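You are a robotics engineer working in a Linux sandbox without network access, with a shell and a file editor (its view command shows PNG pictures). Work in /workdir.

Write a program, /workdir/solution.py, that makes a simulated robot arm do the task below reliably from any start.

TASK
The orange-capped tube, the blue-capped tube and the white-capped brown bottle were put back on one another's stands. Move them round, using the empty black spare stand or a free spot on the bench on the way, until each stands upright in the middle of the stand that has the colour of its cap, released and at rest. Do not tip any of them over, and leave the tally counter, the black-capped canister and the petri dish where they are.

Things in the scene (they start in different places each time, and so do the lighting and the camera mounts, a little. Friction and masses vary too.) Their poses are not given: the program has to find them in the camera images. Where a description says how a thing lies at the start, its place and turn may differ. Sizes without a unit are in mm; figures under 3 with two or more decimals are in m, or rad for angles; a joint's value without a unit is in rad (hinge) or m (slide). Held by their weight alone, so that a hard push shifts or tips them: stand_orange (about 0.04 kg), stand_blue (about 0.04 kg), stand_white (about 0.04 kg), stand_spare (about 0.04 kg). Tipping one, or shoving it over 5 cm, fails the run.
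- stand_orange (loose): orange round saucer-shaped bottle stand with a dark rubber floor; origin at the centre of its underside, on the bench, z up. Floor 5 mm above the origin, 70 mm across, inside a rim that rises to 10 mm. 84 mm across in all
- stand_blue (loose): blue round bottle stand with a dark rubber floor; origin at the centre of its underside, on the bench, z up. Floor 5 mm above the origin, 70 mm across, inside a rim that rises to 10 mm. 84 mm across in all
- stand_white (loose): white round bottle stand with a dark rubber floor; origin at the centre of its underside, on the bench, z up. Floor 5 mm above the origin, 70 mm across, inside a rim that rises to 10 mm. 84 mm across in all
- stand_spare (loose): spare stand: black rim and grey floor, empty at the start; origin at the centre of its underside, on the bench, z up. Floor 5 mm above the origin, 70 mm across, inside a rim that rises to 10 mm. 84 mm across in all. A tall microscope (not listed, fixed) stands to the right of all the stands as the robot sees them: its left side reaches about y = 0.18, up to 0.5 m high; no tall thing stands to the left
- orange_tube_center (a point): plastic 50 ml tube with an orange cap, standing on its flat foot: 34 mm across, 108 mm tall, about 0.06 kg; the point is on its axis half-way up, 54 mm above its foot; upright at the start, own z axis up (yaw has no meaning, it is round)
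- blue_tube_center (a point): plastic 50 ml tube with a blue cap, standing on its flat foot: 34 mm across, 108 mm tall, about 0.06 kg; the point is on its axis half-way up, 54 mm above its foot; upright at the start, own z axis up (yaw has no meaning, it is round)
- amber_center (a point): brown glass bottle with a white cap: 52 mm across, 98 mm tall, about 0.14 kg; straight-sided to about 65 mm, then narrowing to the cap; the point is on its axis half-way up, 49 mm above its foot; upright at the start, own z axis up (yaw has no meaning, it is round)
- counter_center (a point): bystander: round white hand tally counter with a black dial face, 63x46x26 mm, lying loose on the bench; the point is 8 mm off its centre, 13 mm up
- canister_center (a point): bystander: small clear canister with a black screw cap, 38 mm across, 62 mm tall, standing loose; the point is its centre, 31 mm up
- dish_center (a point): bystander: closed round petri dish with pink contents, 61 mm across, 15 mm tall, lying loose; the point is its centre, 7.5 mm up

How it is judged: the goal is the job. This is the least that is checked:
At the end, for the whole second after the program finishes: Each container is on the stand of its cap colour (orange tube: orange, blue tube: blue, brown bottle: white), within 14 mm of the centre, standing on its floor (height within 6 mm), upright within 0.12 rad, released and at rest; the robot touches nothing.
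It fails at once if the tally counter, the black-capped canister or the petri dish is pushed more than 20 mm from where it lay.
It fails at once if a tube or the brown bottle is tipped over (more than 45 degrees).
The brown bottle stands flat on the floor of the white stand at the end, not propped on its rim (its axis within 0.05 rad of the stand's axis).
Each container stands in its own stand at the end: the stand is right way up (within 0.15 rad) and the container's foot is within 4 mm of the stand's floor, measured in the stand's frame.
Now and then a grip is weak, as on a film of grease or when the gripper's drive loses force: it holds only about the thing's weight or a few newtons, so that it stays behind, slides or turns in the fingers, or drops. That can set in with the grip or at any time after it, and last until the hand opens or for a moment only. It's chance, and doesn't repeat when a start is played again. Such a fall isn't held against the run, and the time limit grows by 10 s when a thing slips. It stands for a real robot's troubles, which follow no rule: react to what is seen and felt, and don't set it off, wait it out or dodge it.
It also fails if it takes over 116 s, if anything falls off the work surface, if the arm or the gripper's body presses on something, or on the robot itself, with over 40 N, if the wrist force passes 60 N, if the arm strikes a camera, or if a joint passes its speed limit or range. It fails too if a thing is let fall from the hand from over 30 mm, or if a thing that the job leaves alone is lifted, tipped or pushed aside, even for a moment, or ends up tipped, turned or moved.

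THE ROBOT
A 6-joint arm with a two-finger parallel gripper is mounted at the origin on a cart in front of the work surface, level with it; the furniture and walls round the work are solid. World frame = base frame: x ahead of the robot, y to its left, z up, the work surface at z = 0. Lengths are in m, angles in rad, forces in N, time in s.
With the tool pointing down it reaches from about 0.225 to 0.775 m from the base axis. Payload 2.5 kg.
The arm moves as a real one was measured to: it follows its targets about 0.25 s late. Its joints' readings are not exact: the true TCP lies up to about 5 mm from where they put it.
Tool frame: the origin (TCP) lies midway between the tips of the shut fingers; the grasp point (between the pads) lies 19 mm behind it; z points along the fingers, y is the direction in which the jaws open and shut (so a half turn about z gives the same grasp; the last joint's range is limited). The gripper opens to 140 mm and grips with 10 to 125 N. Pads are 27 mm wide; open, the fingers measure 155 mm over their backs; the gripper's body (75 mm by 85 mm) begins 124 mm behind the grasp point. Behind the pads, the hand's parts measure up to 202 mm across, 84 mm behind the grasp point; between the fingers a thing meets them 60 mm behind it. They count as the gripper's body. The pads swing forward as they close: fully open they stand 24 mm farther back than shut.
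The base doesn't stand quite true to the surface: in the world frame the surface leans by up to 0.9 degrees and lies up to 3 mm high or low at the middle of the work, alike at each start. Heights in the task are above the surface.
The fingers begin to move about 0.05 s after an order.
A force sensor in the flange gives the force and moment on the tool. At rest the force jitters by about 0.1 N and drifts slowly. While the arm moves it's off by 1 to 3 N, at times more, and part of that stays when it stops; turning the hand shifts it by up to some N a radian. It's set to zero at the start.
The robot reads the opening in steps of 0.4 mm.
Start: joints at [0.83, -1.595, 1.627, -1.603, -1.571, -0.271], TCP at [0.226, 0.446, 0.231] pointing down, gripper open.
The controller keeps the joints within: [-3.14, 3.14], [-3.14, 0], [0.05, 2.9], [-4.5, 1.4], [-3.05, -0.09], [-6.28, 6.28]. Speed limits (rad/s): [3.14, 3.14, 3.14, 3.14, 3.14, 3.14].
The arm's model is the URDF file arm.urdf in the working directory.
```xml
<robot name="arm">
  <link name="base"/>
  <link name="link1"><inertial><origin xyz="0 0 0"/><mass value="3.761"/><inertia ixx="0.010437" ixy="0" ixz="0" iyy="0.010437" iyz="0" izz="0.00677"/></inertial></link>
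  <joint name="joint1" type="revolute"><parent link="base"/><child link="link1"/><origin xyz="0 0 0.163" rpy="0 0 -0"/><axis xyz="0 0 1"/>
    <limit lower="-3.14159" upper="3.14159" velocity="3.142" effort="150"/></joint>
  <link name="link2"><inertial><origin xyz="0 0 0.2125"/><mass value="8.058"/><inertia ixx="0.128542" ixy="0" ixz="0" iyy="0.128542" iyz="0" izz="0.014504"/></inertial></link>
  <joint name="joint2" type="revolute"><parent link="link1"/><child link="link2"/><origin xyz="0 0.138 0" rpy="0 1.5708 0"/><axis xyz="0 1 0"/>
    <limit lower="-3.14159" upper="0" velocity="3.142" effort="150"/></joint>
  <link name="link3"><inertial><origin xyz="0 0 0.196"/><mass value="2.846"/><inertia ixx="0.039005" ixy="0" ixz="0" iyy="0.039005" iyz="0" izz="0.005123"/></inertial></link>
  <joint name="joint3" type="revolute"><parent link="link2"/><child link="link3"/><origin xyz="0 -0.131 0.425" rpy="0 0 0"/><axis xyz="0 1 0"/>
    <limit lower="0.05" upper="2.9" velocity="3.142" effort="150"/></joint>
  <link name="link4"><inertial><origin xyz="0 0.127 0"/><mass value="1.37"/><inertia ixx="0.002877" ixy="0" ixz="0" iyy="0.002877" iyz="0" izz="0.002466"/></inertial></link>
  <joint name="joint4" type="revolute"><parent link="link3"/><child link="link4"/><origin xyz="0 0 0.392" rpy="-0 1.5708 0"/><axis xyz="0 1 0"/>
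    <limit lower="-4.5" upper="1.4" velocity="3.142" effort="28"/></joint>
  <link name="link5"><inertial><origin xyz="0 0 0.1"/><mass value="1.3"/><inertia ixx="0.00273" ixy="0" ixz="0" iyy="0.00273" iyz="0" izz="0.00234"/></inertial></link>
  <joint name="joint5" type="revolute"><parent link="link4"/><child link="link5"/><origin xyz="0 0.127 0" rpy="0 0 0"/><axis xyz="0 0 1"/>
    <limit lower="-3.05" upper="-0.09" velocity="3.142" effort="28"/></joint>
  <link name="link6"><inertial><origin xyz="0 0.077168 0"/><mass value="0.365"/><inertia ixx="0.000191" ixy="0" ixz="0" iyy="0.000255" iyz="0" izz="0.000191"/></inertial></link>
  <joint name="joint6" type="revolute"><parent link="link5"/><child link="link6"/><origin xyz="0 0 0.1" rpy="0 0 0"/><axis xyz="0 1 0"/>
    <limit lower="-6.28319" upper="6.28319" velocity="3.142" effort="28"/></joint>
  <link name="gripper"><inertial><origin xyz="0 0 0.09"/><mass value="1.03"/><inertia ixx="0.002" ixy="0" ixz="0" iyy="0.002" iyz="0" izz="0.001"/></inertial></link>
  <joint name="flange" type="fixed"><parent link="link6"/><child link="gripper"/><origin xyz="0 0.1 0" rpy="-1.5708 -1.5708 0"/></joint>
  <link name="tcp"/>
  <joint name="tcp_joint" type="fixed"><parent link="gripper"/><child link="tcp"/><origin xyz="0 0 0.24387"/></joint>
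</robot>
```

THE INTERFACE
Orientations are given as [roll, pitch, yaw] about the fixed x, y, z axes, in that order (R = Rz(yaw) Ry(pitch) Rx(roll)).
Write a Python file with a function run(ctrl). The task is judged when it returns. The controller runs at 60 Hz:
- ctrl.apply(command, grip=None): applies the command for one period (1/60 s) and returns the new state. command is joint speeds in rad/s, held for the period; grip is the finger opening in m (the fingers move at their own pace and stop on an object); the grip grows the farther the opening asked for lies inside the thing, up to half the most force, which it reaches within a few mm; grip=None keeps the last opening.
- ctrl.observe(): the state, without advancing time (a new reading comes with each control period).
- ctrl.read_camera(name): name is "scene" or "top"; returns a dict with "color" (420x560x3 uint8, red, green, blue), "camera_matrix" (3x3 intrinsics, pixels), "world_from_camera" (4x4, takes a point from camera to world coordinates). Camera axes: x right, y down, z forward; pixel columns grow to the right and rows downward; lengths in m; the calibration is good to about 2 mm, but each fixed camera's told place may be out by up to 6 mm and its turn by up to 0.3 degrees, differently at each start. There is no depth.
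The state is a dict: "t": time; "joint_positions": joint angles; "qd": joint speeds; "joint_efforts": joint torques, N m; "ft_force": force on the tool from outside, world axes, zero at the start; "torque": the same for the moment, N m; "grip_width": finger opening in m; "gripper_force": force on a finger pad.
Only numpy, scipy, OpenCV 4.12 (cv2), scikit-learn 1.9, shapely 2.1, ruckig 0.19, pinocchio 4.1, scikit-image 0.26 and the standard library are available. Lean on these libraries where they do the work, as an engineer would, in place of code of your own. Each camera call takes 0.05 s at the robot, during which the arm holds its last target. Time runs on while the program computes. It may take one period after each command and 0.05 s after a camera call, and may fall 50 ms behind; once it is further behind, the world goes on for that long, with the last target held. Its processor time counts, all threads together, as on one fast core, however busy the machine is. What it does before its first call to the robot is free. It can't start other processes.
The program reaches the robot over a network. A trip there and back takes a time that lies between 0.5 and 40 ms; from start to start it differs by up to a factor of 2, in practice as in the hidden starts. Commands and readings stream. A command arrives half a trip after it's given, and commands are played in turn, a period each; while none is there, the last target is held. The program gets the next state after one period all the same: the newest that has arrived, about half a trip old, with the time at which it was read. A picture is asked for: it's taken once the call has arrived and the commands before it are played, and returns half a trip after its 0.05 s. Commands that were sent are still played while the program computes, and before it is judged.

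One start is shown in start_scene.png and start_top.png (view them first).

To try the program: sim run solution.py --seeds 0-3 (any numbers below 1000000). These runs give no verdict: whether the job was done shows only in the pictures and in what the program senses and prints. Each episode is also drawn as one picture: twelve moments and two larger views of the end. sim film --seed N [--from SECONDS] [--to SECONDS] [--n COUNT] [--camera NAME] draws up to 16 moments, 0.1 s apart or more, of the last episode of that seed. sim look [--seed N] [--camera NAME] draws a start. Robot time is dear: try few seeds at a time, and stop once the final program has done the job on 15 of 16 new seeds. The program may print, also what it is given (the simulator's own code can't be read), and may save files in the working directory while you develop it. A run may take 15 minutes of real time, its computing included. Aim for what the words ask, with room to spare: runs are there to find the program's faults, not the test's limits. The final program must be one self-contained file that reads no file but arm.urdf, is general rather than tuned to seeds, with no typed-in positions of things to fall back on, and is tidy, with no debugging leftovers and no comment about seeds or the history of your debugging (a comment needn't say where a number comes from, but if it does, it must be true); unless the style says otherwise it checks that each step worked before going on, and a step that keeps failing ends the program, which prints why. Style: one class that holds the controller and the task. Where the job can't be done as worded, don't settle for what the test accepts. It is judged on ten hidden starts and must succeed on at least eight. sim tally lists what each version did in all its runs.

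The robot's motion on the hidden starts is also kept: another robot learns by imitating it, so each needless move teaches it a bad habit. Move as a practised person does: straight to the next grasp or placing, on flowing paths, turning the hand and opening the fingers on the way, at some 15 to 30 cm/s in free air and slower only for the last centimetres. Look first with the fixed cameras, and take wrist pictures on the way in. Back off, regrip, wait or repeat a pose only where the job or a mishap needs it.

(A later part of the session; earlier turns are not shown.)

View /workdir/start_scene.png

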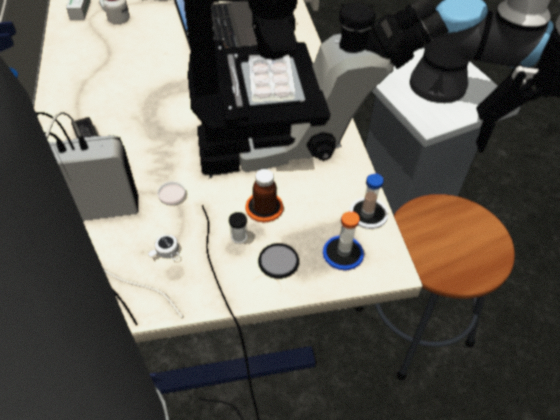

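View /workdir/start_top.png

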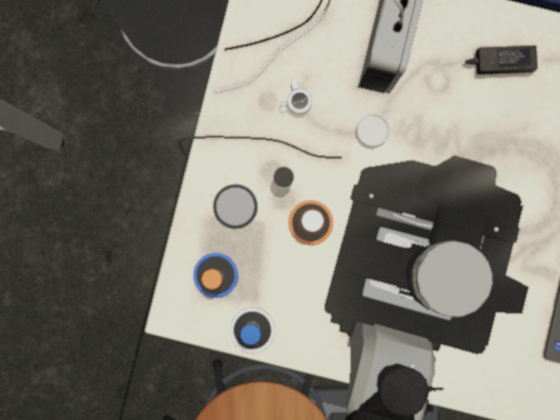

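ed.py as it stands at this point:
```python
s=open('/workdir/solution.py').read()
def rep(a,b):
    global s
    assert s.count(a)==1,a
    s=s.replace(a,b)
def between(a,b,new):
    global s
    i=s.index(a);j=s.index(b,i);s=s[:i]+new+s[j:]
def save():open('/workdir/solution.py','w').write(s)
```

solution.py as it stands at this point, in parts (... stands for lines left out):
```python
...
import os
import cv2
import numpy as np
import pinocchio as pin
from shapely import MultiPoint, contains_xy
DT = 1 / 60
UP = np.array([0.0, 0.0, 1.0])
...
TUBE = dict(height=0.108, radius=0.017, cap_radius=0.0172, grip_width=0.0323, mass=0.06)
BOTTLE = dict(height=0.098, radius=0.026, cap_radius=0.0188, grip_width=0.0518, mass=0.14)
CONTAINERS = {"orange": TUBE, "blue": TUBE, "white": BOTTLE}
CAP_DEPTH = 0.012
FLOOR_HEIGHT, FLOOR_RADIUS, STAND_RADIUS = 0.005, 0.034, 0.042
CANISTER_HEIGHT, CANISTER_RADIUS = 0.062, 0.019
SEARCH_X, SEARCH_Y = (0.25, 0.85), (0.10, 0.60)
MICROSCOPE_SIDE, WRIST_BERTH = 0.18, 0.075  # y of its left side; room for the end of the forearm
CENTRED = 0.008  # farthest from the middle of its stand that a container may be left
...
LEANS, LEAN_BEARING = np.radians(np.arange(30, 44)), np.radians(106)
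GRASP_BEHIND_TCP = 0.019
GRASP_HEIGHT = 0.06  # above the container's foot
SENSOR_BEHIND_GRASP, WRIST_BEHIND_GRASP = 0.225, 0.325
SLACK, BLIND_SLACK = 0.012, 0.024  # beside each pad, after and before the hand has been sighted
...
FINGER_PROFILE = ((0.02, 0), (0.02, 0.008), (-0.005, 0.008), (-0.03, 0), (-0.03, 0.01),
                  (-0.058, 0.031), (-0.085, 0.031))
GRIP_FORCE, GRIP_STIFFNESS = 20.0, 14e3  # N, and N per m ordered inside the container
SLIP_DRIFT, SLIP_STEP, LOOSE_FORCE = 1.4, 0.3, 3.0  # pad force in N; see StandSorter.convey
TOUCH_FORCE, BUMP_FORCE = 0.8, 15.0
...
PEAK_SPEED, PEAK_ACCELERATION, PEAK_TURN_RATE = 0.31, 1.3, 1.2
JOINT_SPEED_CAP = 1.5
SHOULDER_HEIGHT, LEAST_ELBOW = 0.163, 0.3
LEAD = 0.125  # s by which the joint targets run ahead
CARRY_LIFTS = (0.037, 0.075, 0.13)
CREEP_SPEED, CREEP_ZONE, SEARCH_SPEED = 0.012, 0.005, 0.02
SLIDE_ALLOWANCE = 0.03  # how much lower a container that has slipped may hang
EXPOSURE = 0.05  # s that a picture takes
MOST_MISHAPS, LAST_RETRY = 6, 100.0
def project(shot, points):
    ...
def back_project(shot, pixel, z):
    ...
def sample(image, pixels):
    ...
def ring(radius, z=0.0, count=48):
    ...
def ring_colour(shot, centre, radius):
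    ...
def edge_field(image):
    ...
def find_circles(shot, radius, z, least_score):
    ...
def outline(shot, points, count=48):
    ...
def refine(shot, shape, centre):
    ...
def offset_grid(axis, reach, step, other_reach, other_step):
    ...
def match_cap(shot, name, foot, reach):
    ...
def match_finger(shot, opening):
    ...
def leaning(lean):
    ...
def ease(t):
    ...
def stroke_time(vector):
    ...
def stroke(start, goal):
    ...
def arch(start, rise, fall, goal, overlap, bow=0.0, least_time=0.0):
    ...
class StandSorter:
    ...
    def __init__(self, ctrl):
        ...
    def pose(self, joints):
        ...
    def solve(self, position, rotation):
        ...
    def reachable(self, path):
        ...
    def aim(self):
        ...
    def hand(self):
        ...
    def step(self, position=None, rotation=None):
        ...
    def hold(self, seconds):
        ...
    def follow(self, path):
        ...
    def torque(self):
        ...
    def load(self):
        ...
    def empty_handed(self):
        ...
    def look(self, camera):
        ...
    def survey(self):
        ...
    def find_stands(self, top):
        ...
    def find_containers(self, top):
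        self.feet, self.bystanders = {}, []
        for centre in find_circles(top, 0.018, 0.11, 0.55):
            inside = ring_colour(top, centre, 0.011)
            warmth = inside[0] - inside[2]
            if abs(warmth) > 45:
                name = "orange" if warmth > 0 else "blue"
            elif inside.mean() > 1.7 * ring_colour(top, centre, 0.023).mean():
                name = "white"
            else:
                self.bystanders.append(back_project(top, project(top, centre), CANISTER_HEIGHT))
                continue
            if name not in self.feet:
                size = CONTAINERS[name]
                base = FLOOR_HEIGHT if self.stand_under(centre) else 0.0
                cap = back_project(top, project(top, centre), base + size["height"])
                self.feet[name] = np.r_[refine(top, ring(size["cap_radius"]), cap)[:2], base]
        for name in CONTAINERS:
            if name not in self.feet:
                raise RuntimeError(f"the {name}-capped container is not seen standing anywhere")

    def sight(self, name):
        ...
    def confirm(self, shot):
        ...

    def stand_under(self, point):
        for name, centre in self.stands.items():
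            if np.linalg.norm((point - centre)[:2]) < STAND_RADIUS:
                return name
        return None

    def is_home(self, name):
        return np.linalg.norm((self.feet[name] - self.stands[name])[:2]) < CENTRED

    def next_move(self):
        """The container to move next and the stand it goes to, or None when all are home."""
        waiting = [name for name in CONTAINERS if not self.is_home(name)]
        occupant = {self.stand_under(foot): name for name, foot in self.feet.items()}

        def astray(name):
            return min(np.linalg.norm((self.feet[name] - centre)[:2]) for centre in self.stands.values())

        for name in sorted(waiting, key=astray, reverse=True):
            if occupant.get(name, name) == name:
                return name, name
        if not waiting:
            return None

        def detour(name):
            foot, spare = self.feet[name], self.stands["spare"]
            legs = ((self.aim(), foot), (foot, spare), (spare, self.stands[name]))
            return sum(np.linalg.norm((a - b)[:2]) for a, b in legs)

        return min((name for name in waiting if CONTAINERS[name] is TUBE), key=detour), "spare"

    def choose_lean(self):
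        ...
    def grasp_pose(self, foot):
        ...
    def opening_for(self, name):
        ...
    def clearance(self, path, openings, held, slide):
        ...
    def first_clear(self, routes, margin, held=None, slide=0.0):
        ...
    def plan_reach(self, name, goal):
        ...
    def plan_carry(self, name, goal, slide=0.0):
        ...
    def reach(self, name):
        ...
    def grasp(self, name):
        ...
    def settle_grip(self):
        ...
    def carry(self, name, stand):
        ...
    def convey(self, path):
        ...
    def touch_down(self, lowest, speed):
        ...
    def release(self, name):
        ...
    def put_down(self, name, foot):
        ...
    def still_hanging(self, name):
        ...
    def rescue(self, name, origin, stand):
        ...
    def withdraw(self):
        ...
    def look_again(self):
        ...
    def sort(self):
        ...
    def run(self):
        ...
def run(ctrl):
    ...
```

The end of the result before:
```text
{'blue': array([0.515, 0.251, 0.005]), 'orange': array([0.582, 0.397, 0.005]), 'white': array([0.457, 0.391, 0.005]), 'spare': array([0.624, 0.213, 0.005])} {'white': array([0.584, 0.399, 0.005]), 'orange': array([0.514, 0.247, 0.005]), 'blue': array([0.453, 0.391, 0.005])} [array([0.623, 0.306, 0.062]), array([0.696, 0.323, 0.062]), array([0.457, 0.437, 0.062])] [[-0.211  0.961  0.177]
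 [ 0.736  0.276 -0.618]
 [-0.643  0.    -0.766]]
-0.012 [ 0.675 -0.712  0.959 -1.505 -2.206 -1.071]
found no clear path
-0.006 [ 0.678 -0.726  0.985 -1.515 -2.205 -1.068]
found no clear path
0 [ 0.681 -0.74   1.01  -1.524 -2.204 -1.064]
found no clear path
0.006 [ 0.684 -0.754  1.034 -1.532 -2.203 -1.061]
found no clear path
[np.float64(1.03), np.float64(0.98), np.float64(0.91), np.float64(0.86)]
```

```bash
cd /workdir; cat > by.py <<'E'
import pickle,glob,numpy as np,solution as S,kin
class C:
    def __init__(s,d):s.d=d
    def observe(s):return dict(t=0,joint_positions=kin.Q0,grip_width=.14)
    def read_camera(s,n):return s.d[n][0]
rows=[]
for f in sorted(glob.glob('data/s*.pkl')):
    s=S.StandSorter(C(pickle.load(open(f,'rb'))));s.survey();top=s.look('top');r=[]
    lv={t:S.find_circles(top,.018,.11,t) for t in (.55,.6,.65,.7,.75,.8,.85,.9)}
    for b in s.bystanders:
        sc=max(t for t,cs in lv.items() if any(np.linalg.norm(S.back_project(top,S.project(top,c),.062)-b)<.002 for c in cs))
        i=S.sample(top['image'],S.project(top,b+np.vstack([S.ring(.012),S.ring(.006)]))).mean(1)
        bench=np.percentile(top['image'].mean(2),80)
        r.append((sc,round(float(np.median(i)/bench),2),round(float(i.std()),0),round(min(float(np.linalg.norm((b-c)[:2])) for c in s.stands.values())*1e3)))
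    rows.append(r);print(f[6:-4],r)
E
OMP_NUM_THREADS=1 python by.py
```

```text
0 [(0.75, 0.44, 28.0, 95)]
1 [(0.85, 0.23, 2.0, 141), (0.75, 0.44, 35.0, 146)]
10 [(0.85, 0.38, 2.0, 90), (0.7, 0.51, 25.0, 139)]
100 [(0.85, 0.45, 1.0, 98), (0.7, 0.55, 21.0, 111)]
101 [(0.9, 0.22, 2.0, 93), (0.7, 0.44, 35.0, 92)]
102 [(0.85, 0.38, 1.0, 103), (0.7, 0.48, 30.0, 112)]
103 [(0.9, 0.22, 2.0, 112), (0.65, 0.39, 23.0, 103)]
104 [(0.85, 0.24, 2.0, 172), (0.75, 0.43, 41.0, 126)]
105 [(0.9, 0.23, 2.0, 101), (0.65, 0.39, 22.0, 90)]
106 [(0.85, 0.22, 3.0, 127), (0.6, 0.35, 38.0, 125)]
107 [(0.7, 0.45, 28.0, 198)]
108 [(0.85, 0.22, 3.0, 108), (0.7, 0.49, 42.0, 88)]
109 [(0.9, 0.24, 2.0, 103), (0.7, 0.42, 39.0, 103)]
11 [(0.9, 0.21, 2.0, 117), (0.7, 0.38, 31.0, 155)]
110 [(0.9, 0.21, 2.0, 114), (0.7, 0.41, 35.0, 98)]
111 [(0.9, 0.23, 3.0, 122), (0.7, 0.44, 28.0, 100)]
112 [(0.9, 0.21, 2.0, 111), (0.75, 0.42, 38.0, 161)]
113 [(0.9, 0.36, 1.0, 102), (0.6, 0.49, 18.0, 118)]
114 [(0.9, 0.24, 2.0, 117), (0.6, 0.45, 35.0, 118)]
115 [(0.9, 0.23, 2.0, 103), (0.65, 0.39, 24.0, 96)]
116 [(0.9, 0.37, 2.0, 103), (0.65, 0.5, 20.0, 126)]
117 [(0.85, 0.23, 2.0, 131), (0.7, 0.46, 27.0, 153)]
118 [(0.9, 0.21, 2.0, 97), (0.7, 0.41, 32.0, 94)]
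119 [(0.9, 0.24, 2.0, 95), (0.7, 0.43, 27.0, 99)]
12 [(0.9, 0.23, 2.0, 102), (0.65, 0.45, 31.0, 96)]
120 [(0.9, 0.23, 2.0, 90), (0.6, 0.39, 31.0, 89)]
121 [(0.85, 0.41, 1.0, 110), (0.7, 0.55, 25.0, 110)]
122 [(0.9, 0.47, 1.0, 100), (0.7, 0.55, 19.0, 94)]
123 [(0.85, 0.21, 2.0, 108), (0.7, 0.39, 26.0, 140)]
124 [(0.9, 0.23, 2.0, 105), (0.75, 0.41, 36.0, 86)]
125 [(0.9, 0.45, 1.0, 121), (0.65, 0.54, 25.0, 133)]
126 [(0.9, 0.21, 2.0, 175), (0.7, 0.43, 30.0, 147)]
127 [(0.9, 0.36, 1.0, 112), (0.7, 0.46, 31.0, 110)]
128 [(0.85, 0.23, 2.0, 100), (0.75, 0.41, 26.0, 88)]
129 [(0.85, 0.22, 2.0, 89), (0.75, 0.4, 32.0, 107)]
13 [(0.9, 0.41, 1.0, 95), (0.7, 0.55, 26.0, 109)]
130 [(0.9, 0.23, 3.0, 121), (0.7, 0.41, 28.0, 111)]
131 [(0.85, 0.22, 2.0, 132), (0.7, 0.41, 42.0, 117)]
132 [(0.9, 0.22, 2.0, 98), (0.7, 0.41, 32.0, 99)]
133 [(0.9, 0.24, 2.0, 90), (0.65, 0.55, 25.0, 121)]
134 [(0.9, 0.22, 3.0, 105), (0.65, 0.6, 22.0, 198)]
135 [(0.85, 0.35, 1.0, 101), (0.65, 0.49, 17.0, 112), (0.55, 0.68, 1.0, 70)]
136 [(0.9, 0.5, 1.0, 109), (0.6, 0.45, 31.0, 92)]
137 [(0.9, 0.23, 3.0, 94), (0.7, 0.4, 30.0, 137)]
138 [(0.9, 0.48, 1.0, 96), (0.7, 0.57, 24.0, 164)]
139 [(0.85, 0.34, 2.0, 101), (0.65, 0.54, 24.0, 96)]
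14 [(0.9, 0.23, 3.0, 127), (0.7, 0.47, 33.0, 129)]
140 [(0.7, 0.46, 39.0, 139)]
141 [(0.9, 0.21, 2.0, 109), (0.7, 0.4, 39.0, 105)]
142 [(0.9, 0.37, 2.0, 111), (0.65, 0.46, 31.0, 86)]
143 [(0.85, 0.39, 1.0, 116), (0.7, 0.52, 34.0, 120)]
144 [(0.85, 0.43, 1.0, 96), (0.65, 0.55, 23.0, 112)]
145 [(0.9, 0.22, 2.0, 136), (0.65, 0.42, 37.0, 108)]
146 [(0.85, 0.39, 1.0, 118), (0.75, 0.51, 27.0, 104), (0.6, 0.63, 1.0, 98)]
147 [(0.9, 0.22, 2.0, 115), (0.7, 0.44, 27.0, 123)]
148 [(0.9, 0.23, 2.0, 108), (0.75, 0.45, 39.0, 102)]
149 [(0.9, 0.22, 2.0, 106), (0.7, 0.43, 33.0, 94)]
15 [(0.85, 0.44, 1.0, 152), (0.65, 0.52, 22.0, 162)]
150 [(0.9, 0.23, 2.0, 113), (0.65, 0.42, 34.0, 136)]
151 [(0.85, 0.4, 2.0, 122), (0.65, 0.55, 19.0, 178)]
152 [(0.9, 0.22, 2.0, 94), (0.6, 0.47, 36.0, 108)]
153 [(0.85, 0.39, 1.0, 110), (0.7, 0.55, 29.0, 143)]
154 [(0.9, 0.23, 4.0, 107), (0.65, 0.46, 42.0, 149)]
155 [(0.9, 0.23, 3.0, 123), (0.65, 0.45, 30.0, 104)]
156 [(0.9, 0.21, 2.0, 95), (0.75, 0.45, 29.0, 103)]
157 [(0.9, 0.21, 2.0, 94), (0.7, 0.41, 30.0, 143)]
158 [(0.85, 0.42, 1.0, 90), (0.75, 0.6, 21.0, 188)]
159 [(0.9, 0.23, 2.0, 97), (0.7, 0.43, 40.0, 123)]
16 [(0.9, 0.22, 2.0, 91), (0.7, 0.41, 34.0, 88)]
160 [(0.9, 0.38, 2.0, 118), (0.6, 0.52, 22.0, 99)]
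161 [(0.9, 0.23, 2.0, 154), (0.75, 0.45, 29.0, 152)]
162 [(0.9, 0.23, 2.0, 129), (0.65, 0.44, 39.0, 133)]
163 [(0.9, 0.22, 2.0, 94), (0.7, 0.42, 39.0, 115)]
164 [(0.9, 0.2, 2.0, 132), (0.75, 0.39, 39.0, 186), (0.55, 0.7, 1.0, 132)]
165 [(0.85, 0.45, 1.0, 117), (0.7, 0.56, 24.0, 192)]
166 [(0.85, 0.22, 2.0, 165), (0.7, 0.41, 33.0, 107)]
167 [(0.9, 0.22, 2.0, 114), (0.75, 0.45, 28.0, 255)]
168 [(0.9, 0.22, 2.0, 90), (0.7, 0.38, 34.0, 96)]
169 [(0.6, 0.55, 20.0, 107)]
17 [(0.9, 0.4, 1.0, 90), (0.7, 0.52, 20.0, 92)]
170 [(0.9, 0.23, 2.0, 139), (0.75, 0.45, 36.0, 163)]
171 [(0.85, 0.46, 1.0, 115), (0.65, 0.57, 21.0, 143)]
172 [(0.9, 0.22, 2.0, 113), (0.7, 0.42, 30.0, 129)]
173 [(0.85, 0.6, 8.0, 110), (0.7, 0.51, 22.0, 162)]
174 [(0.85, 0.4, 1.0, 94), (0.7, 0.51, 20.0, 102)]
175 [(0.85, 0.22, 2.0, 100), (0.65, 0.44, 31.0, 93)]
176 [(0.9, 0.23, 3.0, 95), (0.7, 0.46, 27.0, 205)]
177 [(0.85, 0.53, 3.0, 135), (0.65, 0.6, 27.0, 118)]
178 [(0.85, 0.23, 2.0, 97), (0.7, 0.39, 32.0, 127)]
179 [(0.7, 0.45, 34.0, 110)]
18 [(0.9, 0.23, 2.0, 110), (0.7, 0.44, 35.0, 86)]
19 [(0.9, 0.32, 2.0, 95), (0.65, 0.51, 25.0, 110)]
2 [(0.85, 0.21, 2.0, 90), (0.75, 0.4, 36.0, 95), (0.6, 0.51, 2.0, 116)]
20 [(0.85, 0.25, 2.0, 98), (0.7, 0.45, 41.0, 117)]
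21 [(0.85, 0.39, 2.0, 165), (0.7, 0.56, 23.0, 95)]
22 [(0.9, 0.23, 3.0, 128), (0.65, 0.41, 22.0, 135)]
23 [(0.9, 0.21, 1.0, 95), (0.7, 0.41, 35.0, 101)]
3 [(0.9, 0.25, 2.0, 154), (0.7, 0.45, 43.0, 134)]
4 [(0.6, 0.43, 42.0, 106)]
5 [(0.9, 0.24, 3.0, 93), (0.65, 0.42, 22.0, 118)]
5007 [(0.9, 0.22, 2.0, 93), (0.7, 0.46, 30.0, 131), (0.55, 0.66, 2.0, 46)]
6 [(0.9, 0.43, 1.0, 105), (0.6, 0.52, 16.0, 92)]
7 [(0.9, 0.22, 2.0, 137), (0.65, 0.41, 24.0, 134)]
8 [(0.9, 0.24, 2.0, 129), (0.65, 0.45, 23.0, 138)]
9 [(0.9, 0.23, 3.0, 128), (0.7, 0.41, 31.0, 168)]
```

```bash
cd /workdir; python - <<'E'
from ed import *
rep('''                self.bystanders.append(back_project(top, project(top, centre), CANISTER_HEIGHT))
''','''                lid = back_project(top, project(top, centre), CANISTER_HEIGHT)
                if self.stand_distance(lid) > STAND_RADIUS + CANISTER_RADIUS + 0.01:  # any nearer is a shadow
                    self.bystanders.append(lid)
''')
rep('''    def is_home(''','''    def stand_distance(self, point):
        return min(np.linalg.norm((point - centre)[:2]) for centre in self.stands.values())

    def is_home(''')
between('''
        def astray''',"            if occupant.get",'''        for name in sorted(waiting, key=lambda name: -self.stand_distance(self.feet[name])):  # strays first
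''')
save()
E
awk 'length>120' solution.py; OMP_NUM_THREADS=1 python off2.py | grep -c FAIL; sim run solution.py --seeds 5007 | grep -v drawn; sim run solution.py --seeds 7000-7015 | tee fin.log | grep -v -e printed: -e 'drawn,' | sed 's/peaks (.*): //'; python - <<'E'
import re,cv2,numpy as np
f=re.findall(r'picture: (\S+)',open('fin.log').read())
for part in range(2):
    ims=[]
    for p in f[8*part:8*part+8]:
        im=cv2.imread(p);a=np.hstack([im[830:1100,140:400],im[790:1060,830:1090]]);a=cv2.resize(a,None,fx=1.6,fy=1.6,interpolation=cv2.INTER_CUBIC);cv2.putText(a,p[-8:-4],(5,25),0,.9,(0,255,255),2);ims.append(a)
    cv2.imwrite(f'pics/end{part}.png',np.vstack([np.hstack(ims[i:i+2]) for i in range(0,8,2)]))
E
```

View /workdir/pics/end0.png

View /workdir/pics/end1.png

```text
0
seed 5007: ran (18.52 s, 0.06 s of it while the program computed)
  peaks (forces smoothed over 0.04 s; joint_speed as a share of its limit): {'wrist_N': 10.72, 'joint_speed': 0.37}
  printed:
    Done: each container stands on its own stand.
1 run
seed 7000: ran (20.01 s, 0.05 s of it while the program computed)
  {'wrist_N': 12.63, 'joint_speed': 0.37}
    15.9 s: not every container was seen in place
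    Done: each container stands on its own stand.
seed 7001: ran (18.32 s, 0.06 s of it while the program computed)
  {'wrist_N': 12.22, 'joint_speed': 0.39}
    Done: each container stands on its own stand.
seed 7002: ran (18.64 s, 0.05 s of it while the program computed)
  {'wrist_N': 12.42, 'joint_speed': 0.33}
    Done: each container stands on its own stand.
seed 7003: ran (18.52 s, 0.06 s of it while the program computed)
  {'wrist_N': 10.47, 'joint_speed': 0.39}
    Done: each container stands on its own stand.
seed 7004: ran (19.14 s, 0.05 s of it while the program computed)
  {'wrist_N': 12.85, 'joint_speed': 0.34}
    Done: each container stands on its own stand.
seed 7005: ran (18.96 s)
  {'wrist_N': 13.66, 'joint_speed': 0.31}
    Done: each container stands on its own stand.
seed 7006: ran (18.01 s, 0.05 s of it while the program computed)
  {'wrist_N': 12.95, 'joint_speed': 0.35}
    Done: each container stands on its own stand.
seed 7007: ran (19.02 s, 0.07 s of it while the program computed)
  {'wrist_N': 11.73, 'joint_speed': 0.4}
    Done: each container stands on its own stand.
seed 7008: ran (18.49 s)
  {'wrist_N': 12.46, 'joint_speed': 0.33}
    Done: each container stands on its own stand.
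seed 7009: ran (17.21 s, 0.05 s of it while the program computed)
  {'wrist_N': 14.27, 'joint_speed': 0.37}
    Done: each container stands on its own stand.
seed 7010: ran (18.92 s, 0.06 s of it while the program computed)
  {'wrist_N': 12.43, 'joint_speed': 0.32}
    Done: each container stands on its own stand.
seed 7011: ran (18.17 s, 0.05 s of it while the program computed)
  {'wrist_N': 10.27, 'joint_speed': 0.39}
    Done: each container stands on its own stand.
seed 7012: ran (1.66 s, 0.06 s of it while the program computed)
  {'wrist_N': 0.03, 'joint_speed': 0.0}
    Stopped: found no clear path.
seed 7013: ran (18.96 s, 0.05 s of it while the program computed)
  {'wrist_N': 11.23, 'joint_speed': 0.38}
    Done: each container stands on its own stand.
seed 7014: ran (18.22 s, 0.05 s of it while the program computed)
  {'wrist_N': 12.39, 'joint_speed': 0.37}
    Done: each container stands on its own stand.
seed 7015: ran (17.34 s, 0.05 s of it while the program computed)
  {'wrist_N': 9.31, 'joint_speed': 0.37}
    Done: each container stands on its own stand.
16 run
```

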